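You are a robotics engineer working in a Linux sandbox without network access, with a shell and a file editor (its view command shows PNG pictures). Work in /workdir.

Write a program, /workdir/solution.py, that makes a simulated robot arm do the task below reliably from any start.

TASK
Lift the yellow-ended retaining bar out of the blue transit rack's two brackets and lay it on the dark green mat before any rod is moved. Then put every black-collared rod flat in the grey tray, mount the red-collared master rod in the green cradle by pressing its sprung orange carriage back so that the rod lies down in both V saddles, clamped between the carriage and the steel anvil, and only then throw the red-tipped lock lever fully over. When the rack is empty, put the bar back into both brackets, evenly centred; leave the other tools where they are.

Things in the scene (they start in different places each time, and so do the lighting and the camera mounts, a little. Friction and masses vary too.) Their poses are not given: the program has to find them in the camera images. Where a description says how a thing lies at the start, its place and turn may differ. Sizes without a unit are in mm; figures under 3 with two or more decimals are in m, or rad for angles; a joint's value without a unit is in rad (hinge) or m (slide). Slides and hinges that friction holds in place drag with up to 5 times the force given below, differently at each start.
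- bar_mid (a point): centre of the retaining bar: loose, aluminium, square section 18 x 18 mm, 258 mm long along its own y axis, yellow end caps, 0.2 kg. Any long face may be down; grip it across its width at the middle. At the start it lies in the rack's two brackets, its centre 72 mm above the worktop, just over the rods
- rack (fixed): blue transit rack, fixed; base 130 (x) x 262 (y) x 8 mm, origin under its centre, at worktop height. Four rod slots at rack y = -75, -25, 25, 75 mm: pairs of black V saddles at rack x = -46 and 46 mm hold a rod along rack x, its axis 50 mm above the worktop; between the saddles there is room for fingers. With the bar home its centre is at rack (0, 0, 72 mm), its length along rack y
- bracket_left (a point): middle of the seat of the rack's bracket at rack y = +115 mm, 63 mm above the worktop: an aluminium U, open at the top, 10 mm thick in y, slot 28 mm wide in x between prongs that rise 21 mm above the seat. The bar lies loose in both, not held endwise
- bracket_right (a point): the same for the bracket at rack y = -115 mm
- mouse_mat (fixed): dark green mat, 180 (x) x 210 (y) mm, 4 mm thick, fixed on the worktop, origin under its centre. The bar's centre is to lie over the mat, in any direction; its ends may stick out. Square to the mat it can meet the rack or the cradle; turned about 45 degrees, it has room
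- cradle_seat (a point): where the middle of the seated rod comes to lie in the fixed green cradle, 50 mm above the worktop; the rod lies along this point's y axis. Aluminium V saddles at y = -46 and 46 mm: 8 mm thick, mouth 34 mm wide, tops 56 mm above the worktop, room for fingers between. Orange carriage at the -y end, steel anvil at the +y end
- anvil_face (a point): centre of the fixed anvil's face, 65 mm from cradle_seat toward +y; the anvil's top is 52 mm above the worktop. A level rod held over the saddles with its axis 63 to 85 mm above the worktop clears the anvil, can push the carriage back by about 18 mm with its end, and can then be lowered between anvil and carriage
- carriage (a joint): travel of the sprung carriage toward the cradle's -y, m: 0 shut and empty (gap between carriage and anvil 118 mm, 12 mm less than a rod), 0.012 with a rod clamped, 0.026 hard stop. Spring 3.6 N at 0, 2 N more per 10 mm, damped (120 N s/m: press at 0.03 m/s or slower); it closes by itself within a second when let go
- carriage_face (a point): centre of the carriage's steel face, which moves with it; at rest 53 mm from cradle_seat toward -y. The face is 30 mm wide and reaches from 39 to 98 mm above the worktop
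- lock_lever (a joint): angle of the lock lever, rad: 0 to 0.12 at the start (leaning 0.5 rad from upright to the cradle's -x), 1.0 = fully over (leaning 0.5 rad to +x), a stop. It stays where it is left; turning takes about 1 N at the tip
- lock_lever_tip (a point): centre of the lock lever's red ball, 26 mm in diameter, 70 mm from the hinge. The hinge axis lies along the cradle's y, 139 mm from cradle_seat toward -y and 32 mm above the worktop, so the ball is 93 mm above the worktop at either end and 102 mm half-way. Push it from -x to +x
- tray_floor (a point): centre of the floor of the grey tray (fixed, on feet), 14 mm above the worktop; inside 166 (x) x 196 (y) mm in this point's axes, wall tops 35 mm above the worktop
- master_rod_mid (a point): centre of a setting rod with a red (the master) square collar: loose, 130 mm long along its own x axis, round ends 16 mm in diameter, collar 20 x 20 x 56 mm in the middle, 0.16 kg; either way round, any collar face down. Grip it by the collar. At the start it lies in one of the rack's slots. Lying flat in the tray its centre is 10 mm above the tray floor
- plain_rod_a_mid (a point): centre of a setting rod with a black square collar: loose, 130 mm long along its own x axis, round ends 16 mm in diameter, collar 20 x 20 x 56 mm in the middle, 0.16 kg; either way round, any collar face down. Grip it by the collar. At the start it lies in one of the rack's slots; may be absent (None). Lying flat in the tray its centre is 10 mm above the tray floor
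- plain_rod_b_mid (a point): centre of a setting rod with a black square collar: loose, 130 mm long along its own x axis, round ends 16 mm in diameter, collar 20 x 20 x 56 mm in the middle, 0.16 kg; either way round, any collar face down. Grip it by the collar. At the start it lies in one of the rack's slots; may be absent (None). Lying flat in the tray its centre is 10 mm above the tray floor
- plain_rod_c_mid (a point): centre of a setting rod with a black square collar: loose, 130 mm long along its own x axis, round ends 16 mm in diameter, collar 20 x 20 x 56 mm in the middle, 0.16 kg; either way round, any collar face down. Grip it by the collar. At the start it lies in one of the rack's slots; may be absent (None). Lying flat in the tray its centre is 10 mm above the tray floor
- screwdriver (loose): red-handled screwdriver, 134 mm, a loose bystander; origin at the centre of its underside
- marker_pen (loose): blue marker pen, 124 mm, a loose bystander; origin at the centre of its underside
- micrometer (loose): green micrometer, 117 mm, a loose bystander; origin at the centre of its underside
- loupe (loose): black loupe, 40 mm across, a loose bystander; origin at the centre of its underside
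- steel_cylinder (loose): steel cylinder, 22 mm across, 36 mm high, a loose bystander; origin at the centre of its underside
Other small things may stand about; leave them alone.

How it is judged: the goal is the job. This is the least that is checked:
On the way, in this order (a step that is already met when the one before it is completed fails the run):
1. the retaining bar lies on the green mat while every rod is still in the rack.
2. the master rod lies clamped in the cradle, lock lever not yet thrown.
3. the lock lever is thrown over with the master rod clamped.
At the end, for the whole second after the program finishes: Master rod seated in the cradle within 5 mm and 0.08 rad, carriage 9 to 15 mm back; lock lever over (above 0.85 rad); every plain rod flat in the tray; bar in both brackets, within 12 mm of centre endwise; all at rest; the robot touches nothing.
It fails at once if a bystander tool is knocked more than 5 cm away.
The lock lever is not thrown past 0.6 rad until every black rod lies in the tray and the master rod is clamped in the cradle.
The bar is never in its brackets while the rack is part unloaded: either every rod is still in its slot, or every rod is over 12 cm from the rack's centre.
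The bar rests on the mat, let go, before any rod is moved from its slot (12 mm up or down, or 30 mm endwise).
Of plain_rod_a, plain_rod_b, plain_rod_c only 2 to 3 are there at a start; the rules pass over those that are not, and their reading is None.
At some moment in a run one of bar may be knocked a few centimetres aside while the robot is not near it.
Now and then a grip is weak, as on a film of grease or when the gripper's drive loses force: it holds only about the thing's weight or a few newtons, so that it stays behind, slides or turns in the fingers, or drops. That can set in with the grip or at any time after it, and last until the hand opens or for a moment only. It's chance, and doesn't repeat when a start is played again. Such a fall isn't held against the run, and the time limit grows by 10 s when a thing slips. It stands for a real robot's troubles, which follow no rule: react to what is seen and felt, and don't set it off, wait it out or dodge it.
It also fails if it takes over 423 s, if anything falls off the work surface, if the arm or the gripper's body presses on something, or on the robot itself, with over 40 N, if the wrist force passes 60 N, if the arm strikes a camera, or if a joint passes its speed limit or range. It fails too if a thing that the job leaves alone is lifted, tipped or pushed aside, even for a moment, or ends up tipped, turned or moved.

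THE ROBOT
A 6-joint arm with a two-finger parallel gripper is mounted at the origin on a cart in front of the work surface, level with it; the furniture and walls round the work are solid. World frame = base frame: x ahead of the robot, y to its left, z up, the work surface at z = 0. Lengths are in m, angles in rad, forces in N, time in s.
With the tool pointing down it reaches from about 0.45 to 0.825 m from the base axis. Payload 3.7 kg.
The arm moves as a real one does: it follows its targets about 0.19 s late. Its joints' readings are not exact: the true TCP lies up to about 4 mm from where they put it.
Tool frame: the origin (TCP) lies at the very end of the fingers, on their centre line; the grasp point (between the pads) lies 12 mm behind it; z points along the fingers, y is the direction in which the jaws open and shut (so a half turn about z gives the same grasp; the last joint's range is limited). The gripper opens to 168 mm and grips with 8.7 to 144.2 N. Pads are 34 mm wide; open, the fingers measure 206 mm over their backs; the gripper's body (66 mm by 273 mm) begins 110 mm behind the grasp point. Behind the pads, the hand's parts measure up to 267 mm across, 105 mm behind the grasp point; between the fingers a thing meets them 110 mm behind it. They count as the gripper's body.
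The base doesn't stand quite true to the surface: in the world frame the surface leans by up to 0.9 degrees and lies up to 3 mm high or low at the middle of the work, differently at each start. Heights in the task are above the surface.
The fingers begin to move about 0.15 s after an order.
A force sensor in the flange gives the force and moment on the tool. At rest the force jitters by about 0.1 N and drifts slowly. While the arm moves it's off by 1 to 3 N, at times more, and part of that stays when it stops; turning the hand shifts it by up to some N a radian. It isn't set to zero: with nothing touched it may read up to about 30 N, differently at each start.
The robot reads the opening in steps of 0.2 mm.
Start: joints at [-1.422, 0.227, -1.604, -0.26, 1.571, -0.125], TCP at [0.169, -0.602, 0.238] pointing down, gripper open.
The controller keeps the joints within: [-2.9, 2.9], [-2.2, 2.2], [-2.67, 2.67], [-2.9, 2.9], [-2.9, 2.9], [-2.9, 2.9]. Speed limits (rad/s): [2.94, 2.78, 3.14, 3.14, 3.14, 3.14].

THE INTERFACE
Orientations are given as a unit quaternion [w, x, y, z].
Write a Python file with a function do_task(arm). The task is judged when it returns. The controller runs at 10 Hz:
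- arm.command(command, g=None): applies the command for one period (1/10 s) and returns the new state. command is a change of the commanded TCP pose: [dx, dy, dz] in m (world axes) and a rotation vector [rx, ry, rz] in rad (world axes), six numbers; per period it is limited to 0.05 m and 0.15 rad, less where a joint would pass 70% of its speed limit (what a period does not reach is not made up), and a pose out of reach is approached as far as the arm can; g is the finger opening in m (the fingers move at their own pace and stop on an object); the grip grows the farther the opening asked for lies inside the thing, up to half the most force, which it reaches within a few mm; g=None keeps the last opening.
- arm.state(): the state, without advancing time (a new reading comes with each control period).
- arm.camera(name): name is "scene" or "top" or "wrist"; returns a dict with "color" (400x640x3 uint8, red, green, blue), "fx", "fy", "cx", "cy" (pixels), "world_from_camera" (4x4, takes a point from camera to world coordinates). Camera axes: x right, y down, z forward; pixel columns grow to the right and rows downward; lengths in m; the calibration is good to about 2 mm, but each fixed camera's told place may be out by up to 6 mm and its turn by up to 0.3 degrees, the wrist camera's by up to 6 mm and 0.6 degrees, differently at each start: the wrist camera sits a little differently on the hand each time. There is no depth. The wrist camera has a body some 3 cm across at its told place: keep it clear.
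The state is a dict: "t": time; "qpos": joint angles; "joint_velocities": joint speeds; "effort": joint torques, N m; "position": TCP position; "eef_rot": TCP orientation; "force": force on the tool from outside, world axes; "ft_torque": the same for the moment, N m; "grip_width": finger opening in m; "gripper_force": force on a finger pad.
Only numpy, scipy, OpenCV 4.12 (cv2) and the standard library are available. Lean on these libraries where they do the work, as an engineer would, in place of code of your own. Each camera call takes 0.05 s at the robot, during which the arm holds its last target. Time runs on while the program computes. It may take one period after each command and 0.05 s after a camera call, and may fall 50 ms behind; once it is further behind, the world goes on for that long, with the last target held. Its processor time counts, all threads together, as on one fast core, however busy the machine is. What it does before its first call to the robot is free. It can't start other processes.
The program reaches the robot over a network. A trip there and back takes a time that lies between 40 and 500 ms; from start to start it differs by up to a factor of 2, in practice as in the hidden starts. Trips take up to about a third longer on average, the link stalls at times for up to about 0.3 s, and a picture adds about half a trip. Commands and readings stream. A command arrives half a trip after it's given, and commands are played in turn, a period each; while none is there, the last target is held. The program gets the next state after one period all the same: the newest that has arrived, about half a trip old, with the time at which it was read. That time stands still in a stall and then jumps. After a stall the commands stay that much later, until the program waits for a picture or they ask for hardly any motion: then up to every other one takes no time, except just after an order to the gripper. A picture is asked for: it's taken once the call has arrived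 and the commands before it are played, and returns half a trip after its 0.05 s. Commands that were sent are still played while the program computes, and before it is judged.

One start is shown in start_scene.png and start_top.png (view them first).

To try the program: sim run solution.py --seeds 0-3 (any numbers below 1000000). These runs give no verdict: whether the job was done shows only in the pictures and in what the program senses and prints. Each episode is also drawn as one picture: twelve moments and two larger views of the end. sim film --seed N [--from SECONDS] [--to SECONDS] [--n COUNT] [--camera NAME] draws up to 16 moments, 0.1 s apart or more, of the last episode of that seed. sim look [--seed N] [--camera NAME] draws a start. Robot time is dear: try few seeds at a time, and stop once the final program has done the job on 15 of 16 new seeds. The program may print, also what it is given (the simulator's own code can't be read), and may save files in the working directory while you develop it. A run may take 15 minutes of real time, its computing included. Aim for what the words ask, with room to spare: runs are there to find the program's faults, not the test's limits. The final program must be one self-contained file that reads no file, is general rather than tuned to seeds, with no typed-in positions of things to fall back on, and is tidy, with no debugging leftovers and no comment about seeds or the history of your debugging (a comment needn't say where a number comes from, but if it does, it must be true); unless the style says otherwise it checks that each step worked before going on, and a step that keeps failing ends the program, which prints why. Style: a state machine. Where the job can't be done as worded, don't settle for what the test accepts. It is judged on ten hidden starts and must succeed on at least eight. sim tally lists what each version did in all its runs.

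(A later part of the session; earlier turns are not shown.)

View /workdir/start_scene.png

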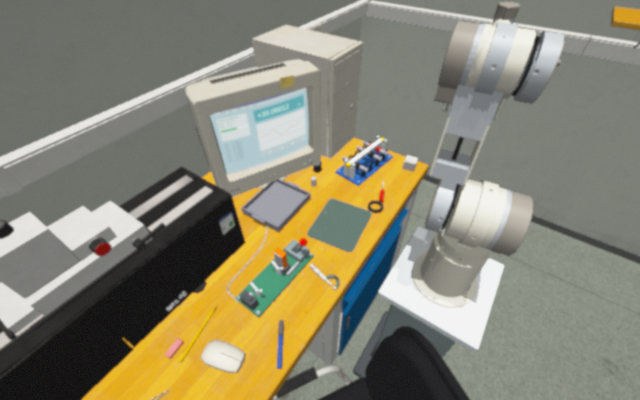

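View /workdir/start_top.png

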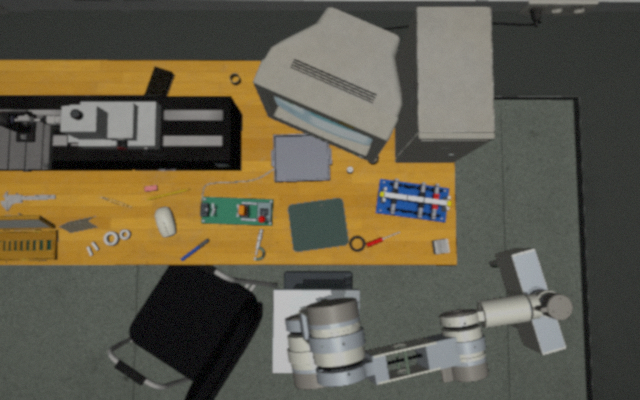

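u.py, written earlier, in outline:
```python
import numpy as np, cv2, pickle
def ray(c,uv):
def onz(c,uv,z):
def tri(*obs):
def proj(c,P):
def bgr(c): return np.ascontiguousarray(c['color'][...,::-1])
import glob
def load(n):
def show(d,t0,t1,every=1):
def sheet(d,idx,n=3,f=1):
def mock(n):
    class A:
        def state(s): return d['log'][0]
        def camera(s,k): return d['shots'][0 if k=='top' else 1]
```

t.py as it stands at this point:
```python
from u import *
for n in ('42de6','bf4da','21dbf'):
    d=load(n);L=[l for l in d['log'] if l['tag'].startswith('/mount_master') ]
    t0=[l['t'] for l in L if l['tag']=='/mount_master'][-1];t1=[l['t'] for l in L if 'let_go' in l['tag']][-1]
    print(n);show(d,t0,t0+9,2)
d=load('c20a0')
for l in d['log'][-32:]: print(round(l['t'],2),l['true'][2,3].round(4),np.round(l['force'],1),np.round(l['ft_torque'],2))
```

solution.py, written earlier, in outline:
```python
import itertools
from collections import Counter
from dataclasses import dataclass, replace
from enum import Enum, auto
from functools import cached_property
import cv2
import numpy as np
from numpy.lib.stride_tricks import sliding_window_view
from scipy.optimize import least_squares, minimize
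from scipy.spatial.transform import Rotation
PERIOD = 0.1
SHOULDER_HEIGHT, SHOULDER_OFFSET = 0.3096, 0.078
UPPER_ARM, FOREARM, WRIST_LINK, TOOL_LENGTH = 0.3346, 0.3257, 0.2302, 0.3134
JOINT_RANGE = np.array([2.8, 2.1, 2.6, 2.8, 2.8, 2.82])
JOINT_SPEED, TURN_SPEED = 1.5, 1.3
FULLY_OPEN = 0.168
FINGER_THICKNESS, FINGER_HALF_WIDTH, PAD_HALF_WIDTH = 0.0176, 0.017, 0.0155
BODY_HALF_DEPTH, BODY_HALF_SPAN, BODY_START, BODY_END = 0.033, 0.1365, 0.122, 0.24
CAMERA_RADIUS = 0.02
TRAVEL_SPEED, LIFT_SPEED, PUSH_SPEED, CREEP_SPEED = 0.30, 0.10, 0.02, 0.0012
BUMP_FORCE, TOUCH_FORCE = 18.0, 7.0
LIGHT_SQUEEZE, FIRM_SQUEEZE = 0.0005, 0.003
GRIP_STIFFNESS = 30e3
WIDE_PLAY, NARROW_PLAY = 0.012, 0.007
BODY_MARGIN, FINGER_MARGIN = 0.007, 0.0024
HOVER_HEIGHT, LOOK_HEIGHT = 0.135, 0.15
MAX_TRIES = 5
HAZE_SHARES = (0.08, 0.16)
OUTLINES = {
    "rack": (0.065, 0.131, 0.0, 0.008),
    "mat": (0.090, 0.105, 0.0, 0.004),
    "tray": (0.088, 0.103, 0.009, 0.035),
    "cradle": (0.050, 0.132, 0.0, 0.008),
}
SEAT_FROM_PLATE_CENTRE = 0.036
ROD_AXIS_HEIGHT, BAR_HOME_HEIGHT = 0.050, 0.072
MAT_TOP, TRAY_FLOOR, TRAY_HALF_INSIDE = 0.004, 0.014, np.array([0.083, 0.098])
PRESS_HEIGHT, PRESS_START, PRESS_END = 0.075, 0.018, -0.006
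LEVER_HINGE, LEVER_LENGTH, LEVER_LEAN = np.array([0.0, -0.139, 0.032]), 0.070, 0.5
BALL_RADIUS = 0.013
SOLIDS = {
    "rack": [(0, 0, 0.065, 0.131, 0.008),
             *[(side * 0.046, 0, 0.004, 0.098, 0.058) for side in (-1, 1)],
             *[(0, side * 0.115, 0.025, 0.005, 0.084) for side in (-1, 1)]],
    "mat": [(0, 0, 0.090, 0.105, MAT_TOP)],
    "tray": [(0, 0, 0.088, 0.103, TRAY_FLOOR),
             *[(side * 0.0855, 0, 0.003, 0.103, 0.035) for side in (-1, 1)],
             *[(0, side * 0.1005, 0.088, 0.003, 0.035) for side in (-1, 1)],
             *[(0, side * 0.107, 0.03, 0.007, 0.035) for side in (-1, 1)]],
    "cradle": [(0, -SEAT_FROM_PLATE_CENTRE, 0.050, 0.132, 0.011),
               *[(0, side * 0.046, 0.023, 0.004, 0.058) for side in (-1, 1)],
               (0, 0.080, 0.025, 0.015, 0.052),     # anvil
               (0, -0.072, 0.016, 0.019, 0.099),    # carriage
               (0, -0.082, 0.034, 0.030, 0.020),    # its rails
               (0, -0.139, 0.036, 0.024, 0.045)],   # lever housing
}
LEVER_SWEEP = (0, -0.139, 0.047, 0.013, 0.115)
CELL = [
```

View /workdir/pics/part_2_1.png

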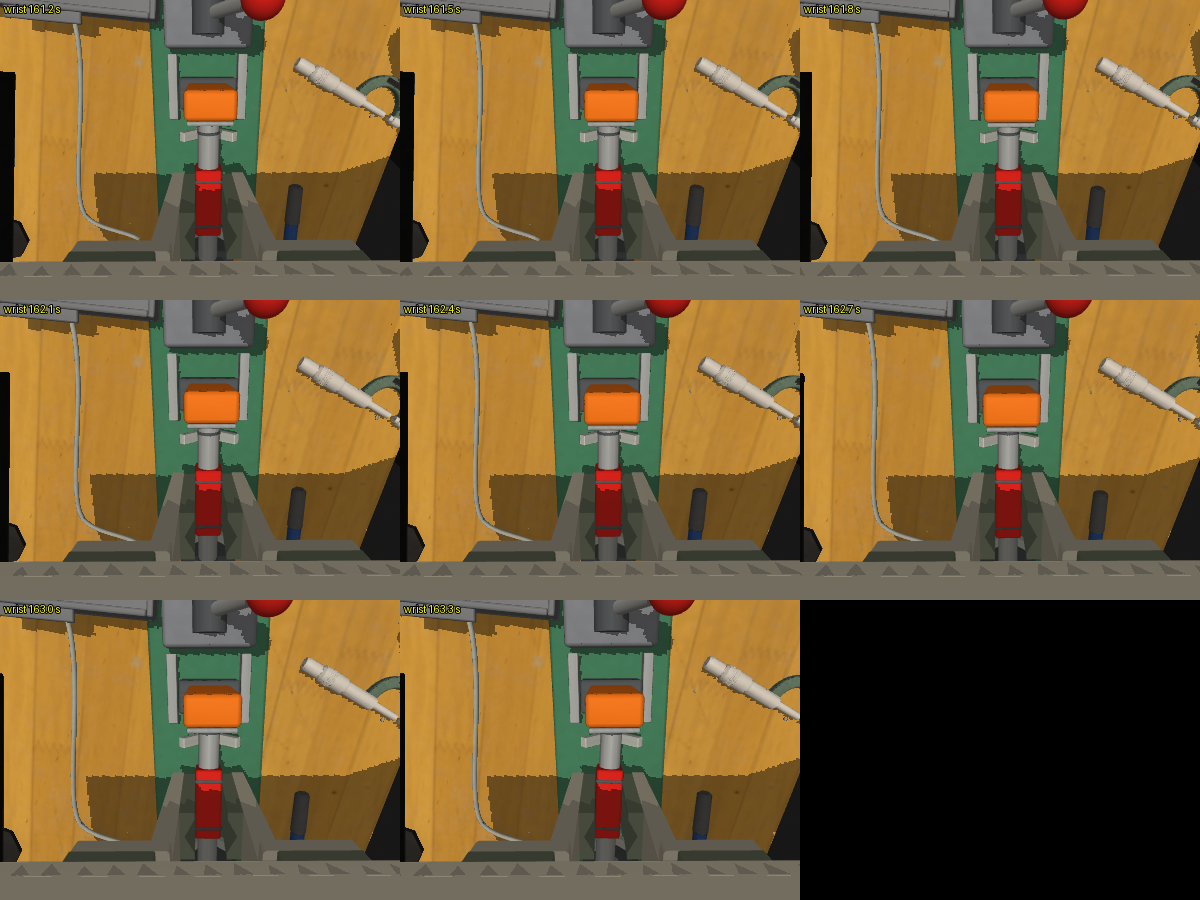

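```bash
cd /workdir; cat > t.py <<'E'
from u import *
import solution as S
from scipy.optimize import minimize
ims=[]
for n,pitch in (('c20a0',0),('42de6',-6),('bf4da',None),('21dbf',None),('68b4e',None)):
    d,j,pic=mock(n)
    for i,s in enumerate(d['shots']):
        if 'mount' in s['tag']:
            p=pic(i);hand=j.calibration.true_pose(p.joints);m=S.Matcher(S.MASTER,[p])
            pt=np.arcsin(np.clip((np.linalg.inv(hand)[:3,:3]@[0,0,1])[0],-1,1))
            T=S.Grip(S.MASTER,-pt,0,.010).thing(hand)
            if abs(T[2,0])>.02: T=S.Grip(S.MASTER,pt,0,.010).thing(hand)
            out=[]
            for dz in np.arange(-.012,.0121,.003):
                b=max((m.score(T@S.shift(x,y,dz)),x,y) for x in np.arange(-.008,.008,.0005) for y in (-.001,-.0005,0,.0005,.001))
                out.append(f'{dz*1e3:.0f}:{b[0]:.3f}/{b[1]*1e3:.1f}')
            print(n,i,round(np.degrees(pt)),' '.join(out))
            if len(ims)<6: ims.append(cv2.resize(bgr(s)[130:370,220:420],None,fx=2,fy=2,interpolation=cv2.INTER_CUBIC))
cv2.imwrite('m.png',np.vstack([np.hstack(ims[:3]),np.hstack(ims[3:])]))
d=load('c20a0');show(d,138,148,2)
E
python t.py
```

View /workdir/m.png

```text
c20a0 22 0 -12:1.212/-3.0 -9:1.223/-2.0 -6:1.233/-0.5 -3:1.234/0.5 -0:1.225/2.0 3:1.209/3.5 6:1.185/5.0 9:1.159/6.0 12:1.127/7.5
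c20a0 23 0 -12:1.160/-3.0 -9:1.173/-2.0 -6:1.184/-0.5 -3:1.187/1.0 -0:1.185/2.5 3:1.174/3.5 6:1.160/5.0 9:1.140/6.5 12:1.117/7.5
42de6 26 6 -12:1.102/-3.5 -9:1.114/-2.5 -6:1.122/-1.0 -3:1.124/0.0 -0:1.123/1.0 3:1.116/2.0 6:1.103/3.0 9:1.088/4.0 12:1.073/6.0
42de6 27 6 -12:1.147/-3.0 -9:1.162/-2.0 -6:1.168/-1.0 -3:1.167/0.0 -0:1.161/0.5 3:1.148/1.5 6:1.125/2.5 9:1.102/3.5 12:1.073/4.5
bf4da 24 0 -12:1.095/-6.0 -9:1.113/-5.0 -6:1.127/-3.5 -3:1.137/-2.0 -0:1.144/-0.5 3:1.145/1.0 6:1.143/2.5 9:1.133/4.0 12:1.117/5.5
bf4da 25 0 -12:1.089/-3.5 -9:1.108/-2.5 -6:1.122/-1.0 -3:1.132/0.0 -0:1.136/1.5 3:1.132/3.0 6:1.120/4.5 9:1.104/5.5 12:1.080/6.5
21dbf 22 6 -12:1.167/-1.5 -9:1.166/-0.5 -6:1.168/1.0 -3:1.165/2.0 -0:1.155/3.0 3:1.146/4.5 6:1.134/6.0 9:1.122/6.5 12:1.106/7.5
21dbf 23 6 -12:1.126/-1.0 -9:1.136/0.0 -6:1.141/1.0 -3:1.144/2.0 -0:1.139/3.5 3:1.131/4.5 6:1.115/5.5 9:1.097/6.0 12:1.075/7.0
68b4e 21 0 -12:1.203/-4.5 -9:1.223/-3.5 -6:1.239/-2.0 -3:1.248/-0.5 -0:1.250/0.5 3:1.244/2.0 6:1.225/3.0 9:1.204/4.5 12:1.175/6.0
68b4e 22 0 -12:1.139/-4.5 -9:1.159/-3.5 -6:1.177/-2.0 -3:1.187/-0.5 -0:1.191/1.0 3:1.191/2.5 6:1.182/3.5 9:1.168/5.0 12:1.148/6.5
138.06 /mount_master/fetch/line [ 461.6 -274.2  133.3] [ -0.8   0.6 -47.3] [ 2.9 -4.6 -4.5] g 27.0 w 27.0 f 0.0
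138.25 /mount_master/fetch/line [ 461.1 -273.6  117.8] [ -0.3   0.1 -46.7] [ 4.2 -3.2 -4.4] g 27.0 w 27.0 f 0.0
138.45 /mount_master/fetch/feel/line [ 460.9 -273.4  100.8] [ -0.1  -0.2 -35.8] [ 3.7 -5.2 -5.3] g 27.0 w 27.0 f 0.0
138.63 /mount_master/fetch/feel/line [ 460.8 -273.1   84.2] [  0.1  -0.5 -23. ] [ 4.1 -4.5 -6. ] g 27.0 w 27.0 f 0.0
138.79 /mount_master/fetch/feel/line [ 460.7 -272.9   72.4] [  0.2  -0.6 -15.1] [ 2.8 -3.6 -5.7] g 27.0 w 27.0 f 0.0
138.97 /mount_master/fetch/feel/line [ 461.1 -273.5   65.1] [ -0.3  -0.  -11.6] [ 4.1 -4.1 -4.2] g 27.0 w 27.0 f 0.0
139.22 /mount_master/fetch/feel/line [ 461.1 -273.7   61. ] [ -0.2   0.1 -11.4] [ 3.5 -4.4 -5. ] g 27.0 w 27.0 f 0.0
139.45 /mount_master/fetch/feel/line [ 460.9 -273.6   57.3] [ -0.    0.  -11.6] [ 4.  -4.  -4.3] g 27.0 w 27.0 f 0.0
139.66 /mount_master/fetch/feel/line [ 460.9 -273.6   54.9] [ -0.1   0.1 -13. ] [ 3.3 -3.4 -5. ] g 27.0 w 27.0 f 0.0
139.82 /mount_master/fetch/feel [ 460.9 -273.6   50.1] [ -0.    0.  -10.1] [ 3.8 -3.3 -4.9] g 27.0 w 27.0 f 0.0
140.00 /mount_master/fetch/feel [ 460.8 -273.5   46.9] [-0.  -0.  -6.9] [ 3.3 -4.4 -4.5] g 27.0 w 27.0 f 0.0
140.25 /mount_master/fetch/feel [ 460.8 -273.5   42.4] [-0.   0.  -2.4] [ 4.1 -3.9 -5.3] g 27.0 w 27.0 f 0.0
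140.45 aster/fetch/close_on/set_fingers [ 460.7 -273.4   40.1] [ 0.1 -0.1 -0.1] [ 4.1 -4.  -5.1] g 24.0 w 27.0 f 0.0
140.64 aster/fetch/close_on/set_fingers [ 460.9 -273.6   40.3] [-0.1  0.1 -0.3] [ 4.2 -4.2 -5.2] g 24.0 w 27.0 f 0.0
140.84 aster/fetch/close_on/set_fingers [ 460.9 -273.6   40.1] [-0.1  0.  -0.1] [ 3.8 -3.9 -5.1] g 24.0 w 27.0 f 0.0
141.03 aster/fetch/close_on/set_fingers [ 460.9 -273.6   40. ] [-0.  0. -0.] [ 4.  -3.8 -5.1] g 24.0 w 24.1 f 0.0
141.22 /mount_master/fetch/close_on [ 460.8 -273.6   40. ] [-0.  0. -0.] [ 4.4 -3.5 -5.3] g 22.8 w 24.1 f 0.0
141.42 /mount_master/fetch/close_on [ 460.8 -273.6   40. ] [-0.  0. -0.] [ 4.2 -3.6 -5.3] g 22.8 w 24.1 f 0.0
141.66 /mount_master/fetch/close_on [ 460.8 -273.6   40. ] [-0.  0. -0.] [ 4.5 -3.8 -5.4] g 22.4 w 22.9 f 0.0
141.85 /mount_master/fetch/close_on [ 460.8 -273.5   40. ] [-0.  0. -0.] [ 4.3 -3.8 -5.3] g 21.4 w 22.7 f 0.0
142.04 /mount_master/fetch/close_on [ 460.8 -273.5   40. ] [-0.  0. -0.] [ 4.2 -3.8 -5.4] g 21.4 w 22.7 f 0.0
142.23 /mount_master/fetch/close_on [ 460.8 -273.6   40. ] [-0.  0. -0.] [ 4.4 -3.8 -5.1] g 21.2 w 21.7 f 0.0
142.41 /mount_master/fetch/close_on [ 460.8 -273.6   40. ] [-0.  0. -0.] [ 4.2 -3.7 -5.1] g 20.2 w 21.3 f 0.0
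142.66 /mount_master/fetch/close_on [ 460.8 -273.5   40. ] [-0.  0. -0.] [ 4.3 -3.7 -5.1] g 20.0 w 21.3 f 0.0
142.82 /mount_master/fetch/close_on [ 460.8 -273.5   40. ] [-0.  0. -0.] [ 2.   1.5 -0.8] g 20.0 w 20.8 f 2.9
143.06 mount_master/fetch/close_on/line [ 460.8 -273.1   39.8] [-0.  -0.4  0.2] [-0.6  4.7  3.3] g 19.5 w 20.2 f 4.4
143.21 /mount_master/fetch/close_on [ 460.9 -273.    39.8] [-0.1 -0.2  0.2] [-0.4  4.7  3.5] g 19.5 w 20.2 f 4.5
143.43 /mount_master/fetch/close_on [ 460.8 -273.    39.8] [-0.1 -0.2  0.2] [-0.9  5.   5. ] g 19.5 w 20.0 f 20.9
143.63 /mount_master/fetch/close_on [ 460.9 -273.    39.8] [-0.1 -0.2  0.2] [0.1 4.3 5.1] g 19.5 w 20.0 f 21.1
143.85 mount_master/fetch/close_on/line [ 460.9 -273.    39.8] [-0.1 -0.2  0.2] [0.1 4.2 5.1] g 19.5 w 20.0 f 21.1
144.04 /mount_master/fetch/close_on [ 460.9 -273.    39.8] [-0.1  0.1  0.2] [-0.1  4.1  5.1] g 19.5 w 20.0 f 21.1
144.23 /mount_master/fetch/close_on [ 460.9 -273.    39.8] [-0.1  0.1  0.2] [0.4 3.9 5.1] g 19.5 w 20.0 f 21.1
144.44 /mount_master/fetch/close_on [ 460.9 -273.    39.8] [-0.1  0.1  0.2] [1.1 3.3 5.2] g 19.5 w 20.0 f 21.1
144.57 mount_master/fetch/close_on/line [ 460.9 -273.    39.8] [-0.1  0.1  0.2] [1.3 3.5 4.9] g 19.5 w 20.0 f 21.1
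144.82 /mount_master/fetch/close_on [ 460.9 -273.    39.8] [-0.1  0.3  0.2] [1.5 3.7 5.3] g 19.5 w 20.0 f 21.1
145.04 /mount_master/fetch/close_on [ 460.9 -273.    39.8] [-0.1  0.3  0.2] [1.6 2.8 5.6] g 19.5 w 20.0 f 21.1
145.22 /mount_master/fetch/close_on [ 460.9 -273.    39.8] [-0.1  0.3  0.2] [1.1 1.3 5. ] g 19.5 w 20.0 f 21.1
145.45 /mount_master/fetch/close_on [ 460.8 -273.    39.8] [-0.1  0.3  0.2] [2.6 0.7 3.3] g 19.5 w 20.0 f 21.1
145.66 /mount_master/fetch/close_on [ 460.8 -273.    39.8] [-0.1  0.3  0.2] [2.5 0.6 3.5] g 19.5 w 20.0 f 21.1
145.83 /mount_master/fetch/close_on [ 460.8 -273.    39.8] [-0.1  0.3  0.2] [2.6 0.4 3.9] g 19.5 w 20.0 f 21.1
146.04 /mount_master/fetch/close_on [ 460.8 -273.    39.8] [-0.1  0.3  0.2] [2.6 0.7 3.7] g 19.5 w 20.0 f 19.7
146.20 /mount_master/fetch/line [ 460.8 -273.    39.8] [-0.1  0.3  0.2] [2.7 0.9 3.6] g 19.5 w 20.0 f 19.7
146.42 /mount_master/fetch/line [ 460.8 -273.    39.8] [-0.1  0.3  3.5] [2.5 0.6 3.8] g 19.5 w 20.0 f 19.7
146.65 /mount_master/fetch/line [ 460.8 -273.    39.8] [-0.1  0.3  6.6] [ 4.8 -1.5 -3.8] g 17.0 w 20.0 f 19.8
146.85 /mount_master/fetch/line [ 460.2 -272.9   40.1] [ 0.6  0.2 16.4] [ 3.9 -4.3 -6.4] g 17.0 w 20.0 f 19.7
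147.05 /mount_master/fetch/line [ 459.7 -272.4   43.2] [ 1.  -0.6 29.8] [ 3.8 -4.2 -7.2] g 17.0 w 19.8 f 72.0
147.22 /mount_master/fetch/line [ 460.1 -272.4   47.4] [ 0.7 -0.8 45. ] [ 3.6 -3.6 -6.8] g 17.0 w 20.0 f 23.9
147.46 /mount_master/fetch/line [ 460.5 -272.8   60.4] [ 0.3 -0.6 50.4] [ 3.8 -3.7 -6.8] g 17.0 w 19.8 f 72.1
147.65 /mount_master/fetch/line [ 461.  -273.3   78.7] [-0.2 -0.2 45.9] [ 3.4 -4.  -7.2] g 17.0 w 19.8 f 72.1
147.79 /mount_master/fetch/travel [ 461.2 -273.6   97.8] [-0.4  0.1 32.2] [ 4.2 -4.2 -7.3] g 17.0 w 19.8 f 72.1
```

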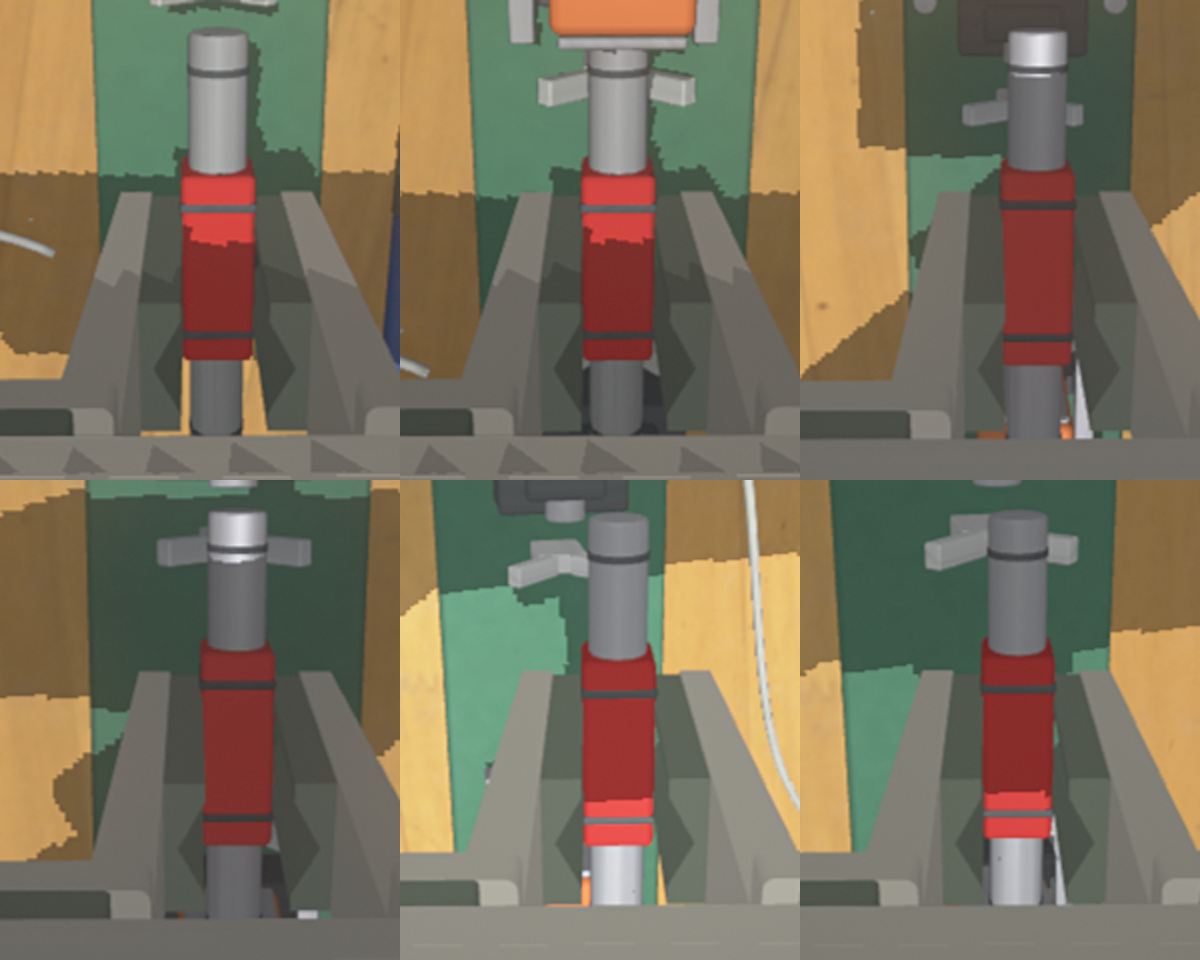

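```bash
cd /workdir; cat > t.py <<'E'
from u import *
for n in ('c20a0','42de6','bf4da','21dbf','68b4e'):
    d=load(n);L=d['log']
    for a,b in zip(L,L[1:]):
        if a['gripper_force']>60 and b['gripper_force']<55 and b['g']<.018 and b['g']==a['g']: print(n,round(b['t'],1),b['tag'],b['gripper_force'])
show(load('c20a0'),146.6,147.7)
d=load('42de6');show(d,292,295.2)
E
python t.py
```

```text
c20a0 43.8 /lay_bar_on_mat/lower/feel/line 32.114235162734985
c20a0 147.2 /mount_master/fetch/line 23.943757116794586
42de6 188.4 /mount_master/fetch/travel 12.285273224115372
42de6 261.1 /return_bar/fetch/travel 0.0
bf4da 42.1 /lay_bar_on_mat/lower/feel/line 32.246679067611694
bf4da 161.5 /mount_master/feel/line 16.32477343082428
bf4da 226.2 /return_bar/lower/feel/line 32.142950892448425
21dbf 209.1 /return_bar/lower/feel/line 30.72767972946167
68b4e 229.3 /return_bar/lower/feel/line 30.805805325508118
146.65 /mount_master/fetch/line [ 460.8 -273.    39.8] [-0.1  0.3  6.6] [ 4.8 -1.5 -3.8] g 17.0 w 20.0 f 19.8
146.72 /mount_master/fetch/line [ 460.8 -272.9   39.9] [-0.1  0.2 10.5] [ 3.6 -3.6 -7.2] g 17.0 w 20.0 f 19.7
146.85 /mount_master/fetch/line [ 460.2 -272.9   40.1] [ 0.6  0.2 16.4] [ 3.9 -4.3 -6.4] g 17.0 w 20.0 f 19.7
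146.94 /mount_master/fetch/line [ 459.7 -272.6   41.6] [ 1.  -0.3 22.6] [ 3.7 -3.2 -6.1] g 17.0 w 20.0 f 19.7
147.05 /mount_master/fetch/line [ 459.7 -272.4   43.2] [ 1.  -0.6 29.8] [ 3.8 -4.2 -7.2] g 17.0 w 19.8 f 72.0
147.12 /mount_master/fetch/line [ 460.  -272.4   45.5] [ 0.7 -0.6 37.1] [ 4.4 -4.2 -7.6] g 17.0 w 19.8 f 72.0
147.22 /mount_master/fetch/line [ 460.1 -272.4   47.4] [ 0.7 -0.8 45. ] [ 3.6 -3.6 -6.8] g 17.0 w 20.0 f 23.9
147.34 /mount_master/fetch/line [ 460.2 -272.4   51.9] [ 0.6 -0.8 50.1] [ 3.3 -4.3 -8.1] g 17.0 w 19.8 f 72.1
147.46 /mount_master/fetch/line [ 460.5 -272.8   60.4] [ 0.3 -0.6 50.4] [ 3.8 -3.7 -6.8] g 17.0 w 19.8 f 72.1
147.55 /mount_master/fetch/line [ 460.8 -273.1   70.3] [-0.  -0.3 48.2] [ 3.5 -4.6 -6.3] g 17.0 w 19.8 f 72.1
147.65 /mount_master/fetch/line [ 461.  -273.3   78.7] [-0.2 -0.2 45.9] [ 3.4 -4.  -7.2] g 17.0 w 19.8 f 72.1
292.02 /return_bar/fetch/line [ 334.2 -154.7  125.3] [ -0.3   0.2 -50.1] [ 7.9  6.9 -3. ] g 30.0 w 30.1 f 0.0
292.12 /return_bar/fetch/line [ 334.1 -154.6  118.9] [ -0.2   0.1 -52.8] [ 8.4  7.4 -2.7] g 30.0 w 30.1 f 0.0
292.20 /return_bar/fetch/line [ 334.1 -154.6  110.7] [ -0.2   0.1 -53.2] [ 8.4  6.4 -2.8] g 30.0 w 30.1 f 0.0
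292.30 /return_bar/fetch/line [ 334.1 -154.6  104.6] [ -0.2   0.1 -54.7] [ 7.4  6.8 -3.5] g 30.0 w 30.1 f 0.0
292.41 /return_bar/fetch/line [ 334.1 -154.6   95.8] [ -0.2   0.1 -52.3] [ 8.7  6.1 -3.2] g 30.0 w 30.1 f 0.0
292.53 /return_bar/fetch/line [ 334.1 -154.6   85.8] [ -0.2   0.1 -47.3] [ 8.6  5.5 -3.4] g 30.0 w 30.1 f 0.0
292.59 /return_bar/fetch/line [ 334.  -154.5   74.2] [ -0.1   0.  -38.9] [ 8.7  6.9 -3.3] g 30.0 w 30.1 f 0.0
292.69 /return_bar/fetch/feel/line [ 333.9 -154.5   68.9] [ -0.    0.  -34.8] [ 9.2  7.3 -3.4] g 30.0 w 30.1 f 0.0
292.83 /return_bar/fetch/feel/line [ 333.7 -154.4   60.2] [  0.1  -0.1 -28. ] [ 7.5  6.8 -3.4] g 30.0 w 30.1 f 0.0
292.93 /return_bar/fetch/feel/line [ 333.4 -154.2   49.3] [  0.5  -0.3 -19. ] [ 8.2  7.1 -4.5] g 30.0 w 30.1 f 0.0
293.02 /return_bar/fetch/feel/line [ 333.2 -154.1   43.6] [  0.6  -0.4 -15.3] [ 8.9  6.7 -3.5] g 30.0 w 30.1 f 0.0
293.08 /return_bar/fetch/feel/line [ 333.2 -154.    39.2] [  0.7  -0.5 -12.8] [ 8.8  6.4 -3.7] g 30.0 w 30.1 f 0.0
293.19 /return_bar/fetch/feel/line [ 333.2 -154.    36.9] [  0.7  -0.5 -12.4] [ 8.5  6.9 -3.3] g 30.0 w 30.1 f 0.0
293.29 /return_bar/fetch/feel/line [ 333.7 -154.4   34.9] [  0.2  -0.1 -12.3] [ 8.4  7.2 -2.8] g 30.0 w 30.1 f 0.0
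293.43 /return_bar/fetch/feel/line [ 334.2 -154.7   33.5] [ -0.3   0.2 -12.8] [ 8.2  7.2 -3.5] g 30.0 w 30.1 f 0.0
293.46 /return_bar/fetch/feel/line [ 334.2 -154.7   30.9] [ -0.3   0.2 -12.1] [ 8.4  6.  -3.2] g 30.0 w 30.1 f 0.0
293.56 /return_bar/fetch/feel/line [ 334.1 -154.7   30.1] [ -0.2   0.2 -13.3] [ 8.7  7.3 -3.3] g 30.0 w 30.1 f 0.0
293.72 /return_bar/fetch/feel/line [ 334.  -154.6   28. ] [ -0.1   0.1 -13.1] [ 8.3  7.3 -3. ] g 30.0 w 30.1 f 0.0
293.82 /return_bar/fetch/feel/line [ 333.9 -154.5   24.9] [ -0.1   0.  -11.9] [ 9.6  7.1 -3.2] g 30.0 w 30.1 f 0.0
293.92 /return_bar/fetch/feel [ 333.9 -154.5   23. ] [ -0.    0.  -11.8] [ 9.   7.1 -2.4] g 30.0 w 30.1 f 0.0
294.02 /return_bar/fetch/feel [ 333.9 -154.5   21. ] [-0.   0.  -9.9] [ 9.   6.5 -3.3] g 30.0 w 30.1 f 0.0
294.05 /return_bar/fetch/feel [ 333.9 -154.5   19.1] [-0.  0. -8.] [ 9.   6.4 -3.4] g 30.0 w 30.1 f 0.0
294.15 /return_bar/fetch/feel [ 333.9 -154.5   18.5] [-0.   0.  -7.3] [ 8.5  7.1 -2.9] g 30.0 w 30.1 f 0.0
294.31 /return_bar/fetch/feel [ 333.9 -154.5   16.5] [-0.   0.  -5.4] [-3.4 15.9 26.8] g 30.0 w 29.9 f 14.3
294.43 /return_bar/fetch/feel [ 334.2 -154.8   13.8] [-0.3  0.3 -2.7] [13.7  3.3 -1. ] g 30.0 w 29.7 f 5.4
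294.52 /return_bar/fetch/feel [ 334.8 -155.2   12.8] [-0.6  0.4  1. ] [21.8  1.1 -7.5] g 30.0 w 30.1 f 7.1
294.62 /return_bar/fetch/feel [ 335.3 -155.2   12.3] [-1.1  0.5  1.5] [20.6  2.2 -6.7] g 30.0 w 30.1 f 6.5
294.73 /return_bar/fetch/feel [ 335.4 -155.3   12.1] [-1.2  0.5  1.7] [19.7  2.8 -6.8] g 30.0 w 30.1 f 6.1
294.75 /return_bar/fetch/feel [ 335.4 -155.3   12.1] [-1.2  0.5  1.7] [19.5  2.8 -6.5] g 30.0 w 30.1 f 6.0
294.85 /return_bar/fetch/feel [ 335.4 -155.3   12.1] [-1.2  0.5  1.7] [19.7  3.  -6.5] g 30.0 w 30.1 f 6.0
295.02 /return_bar/fetch/feel [ 335.5 -155.3   12.1] [-1.2  0.5  1.7] [ 26.7  -2.9 -23.3] g 30.0 w 30.3 f 9.9
295.11 /return_bar/fetch/feel [ 335.  -155.    12.9] [-0.8  0.3  0.9] [13.4  7.   2.5] g 30.0 w 30.1 f 2.9
```

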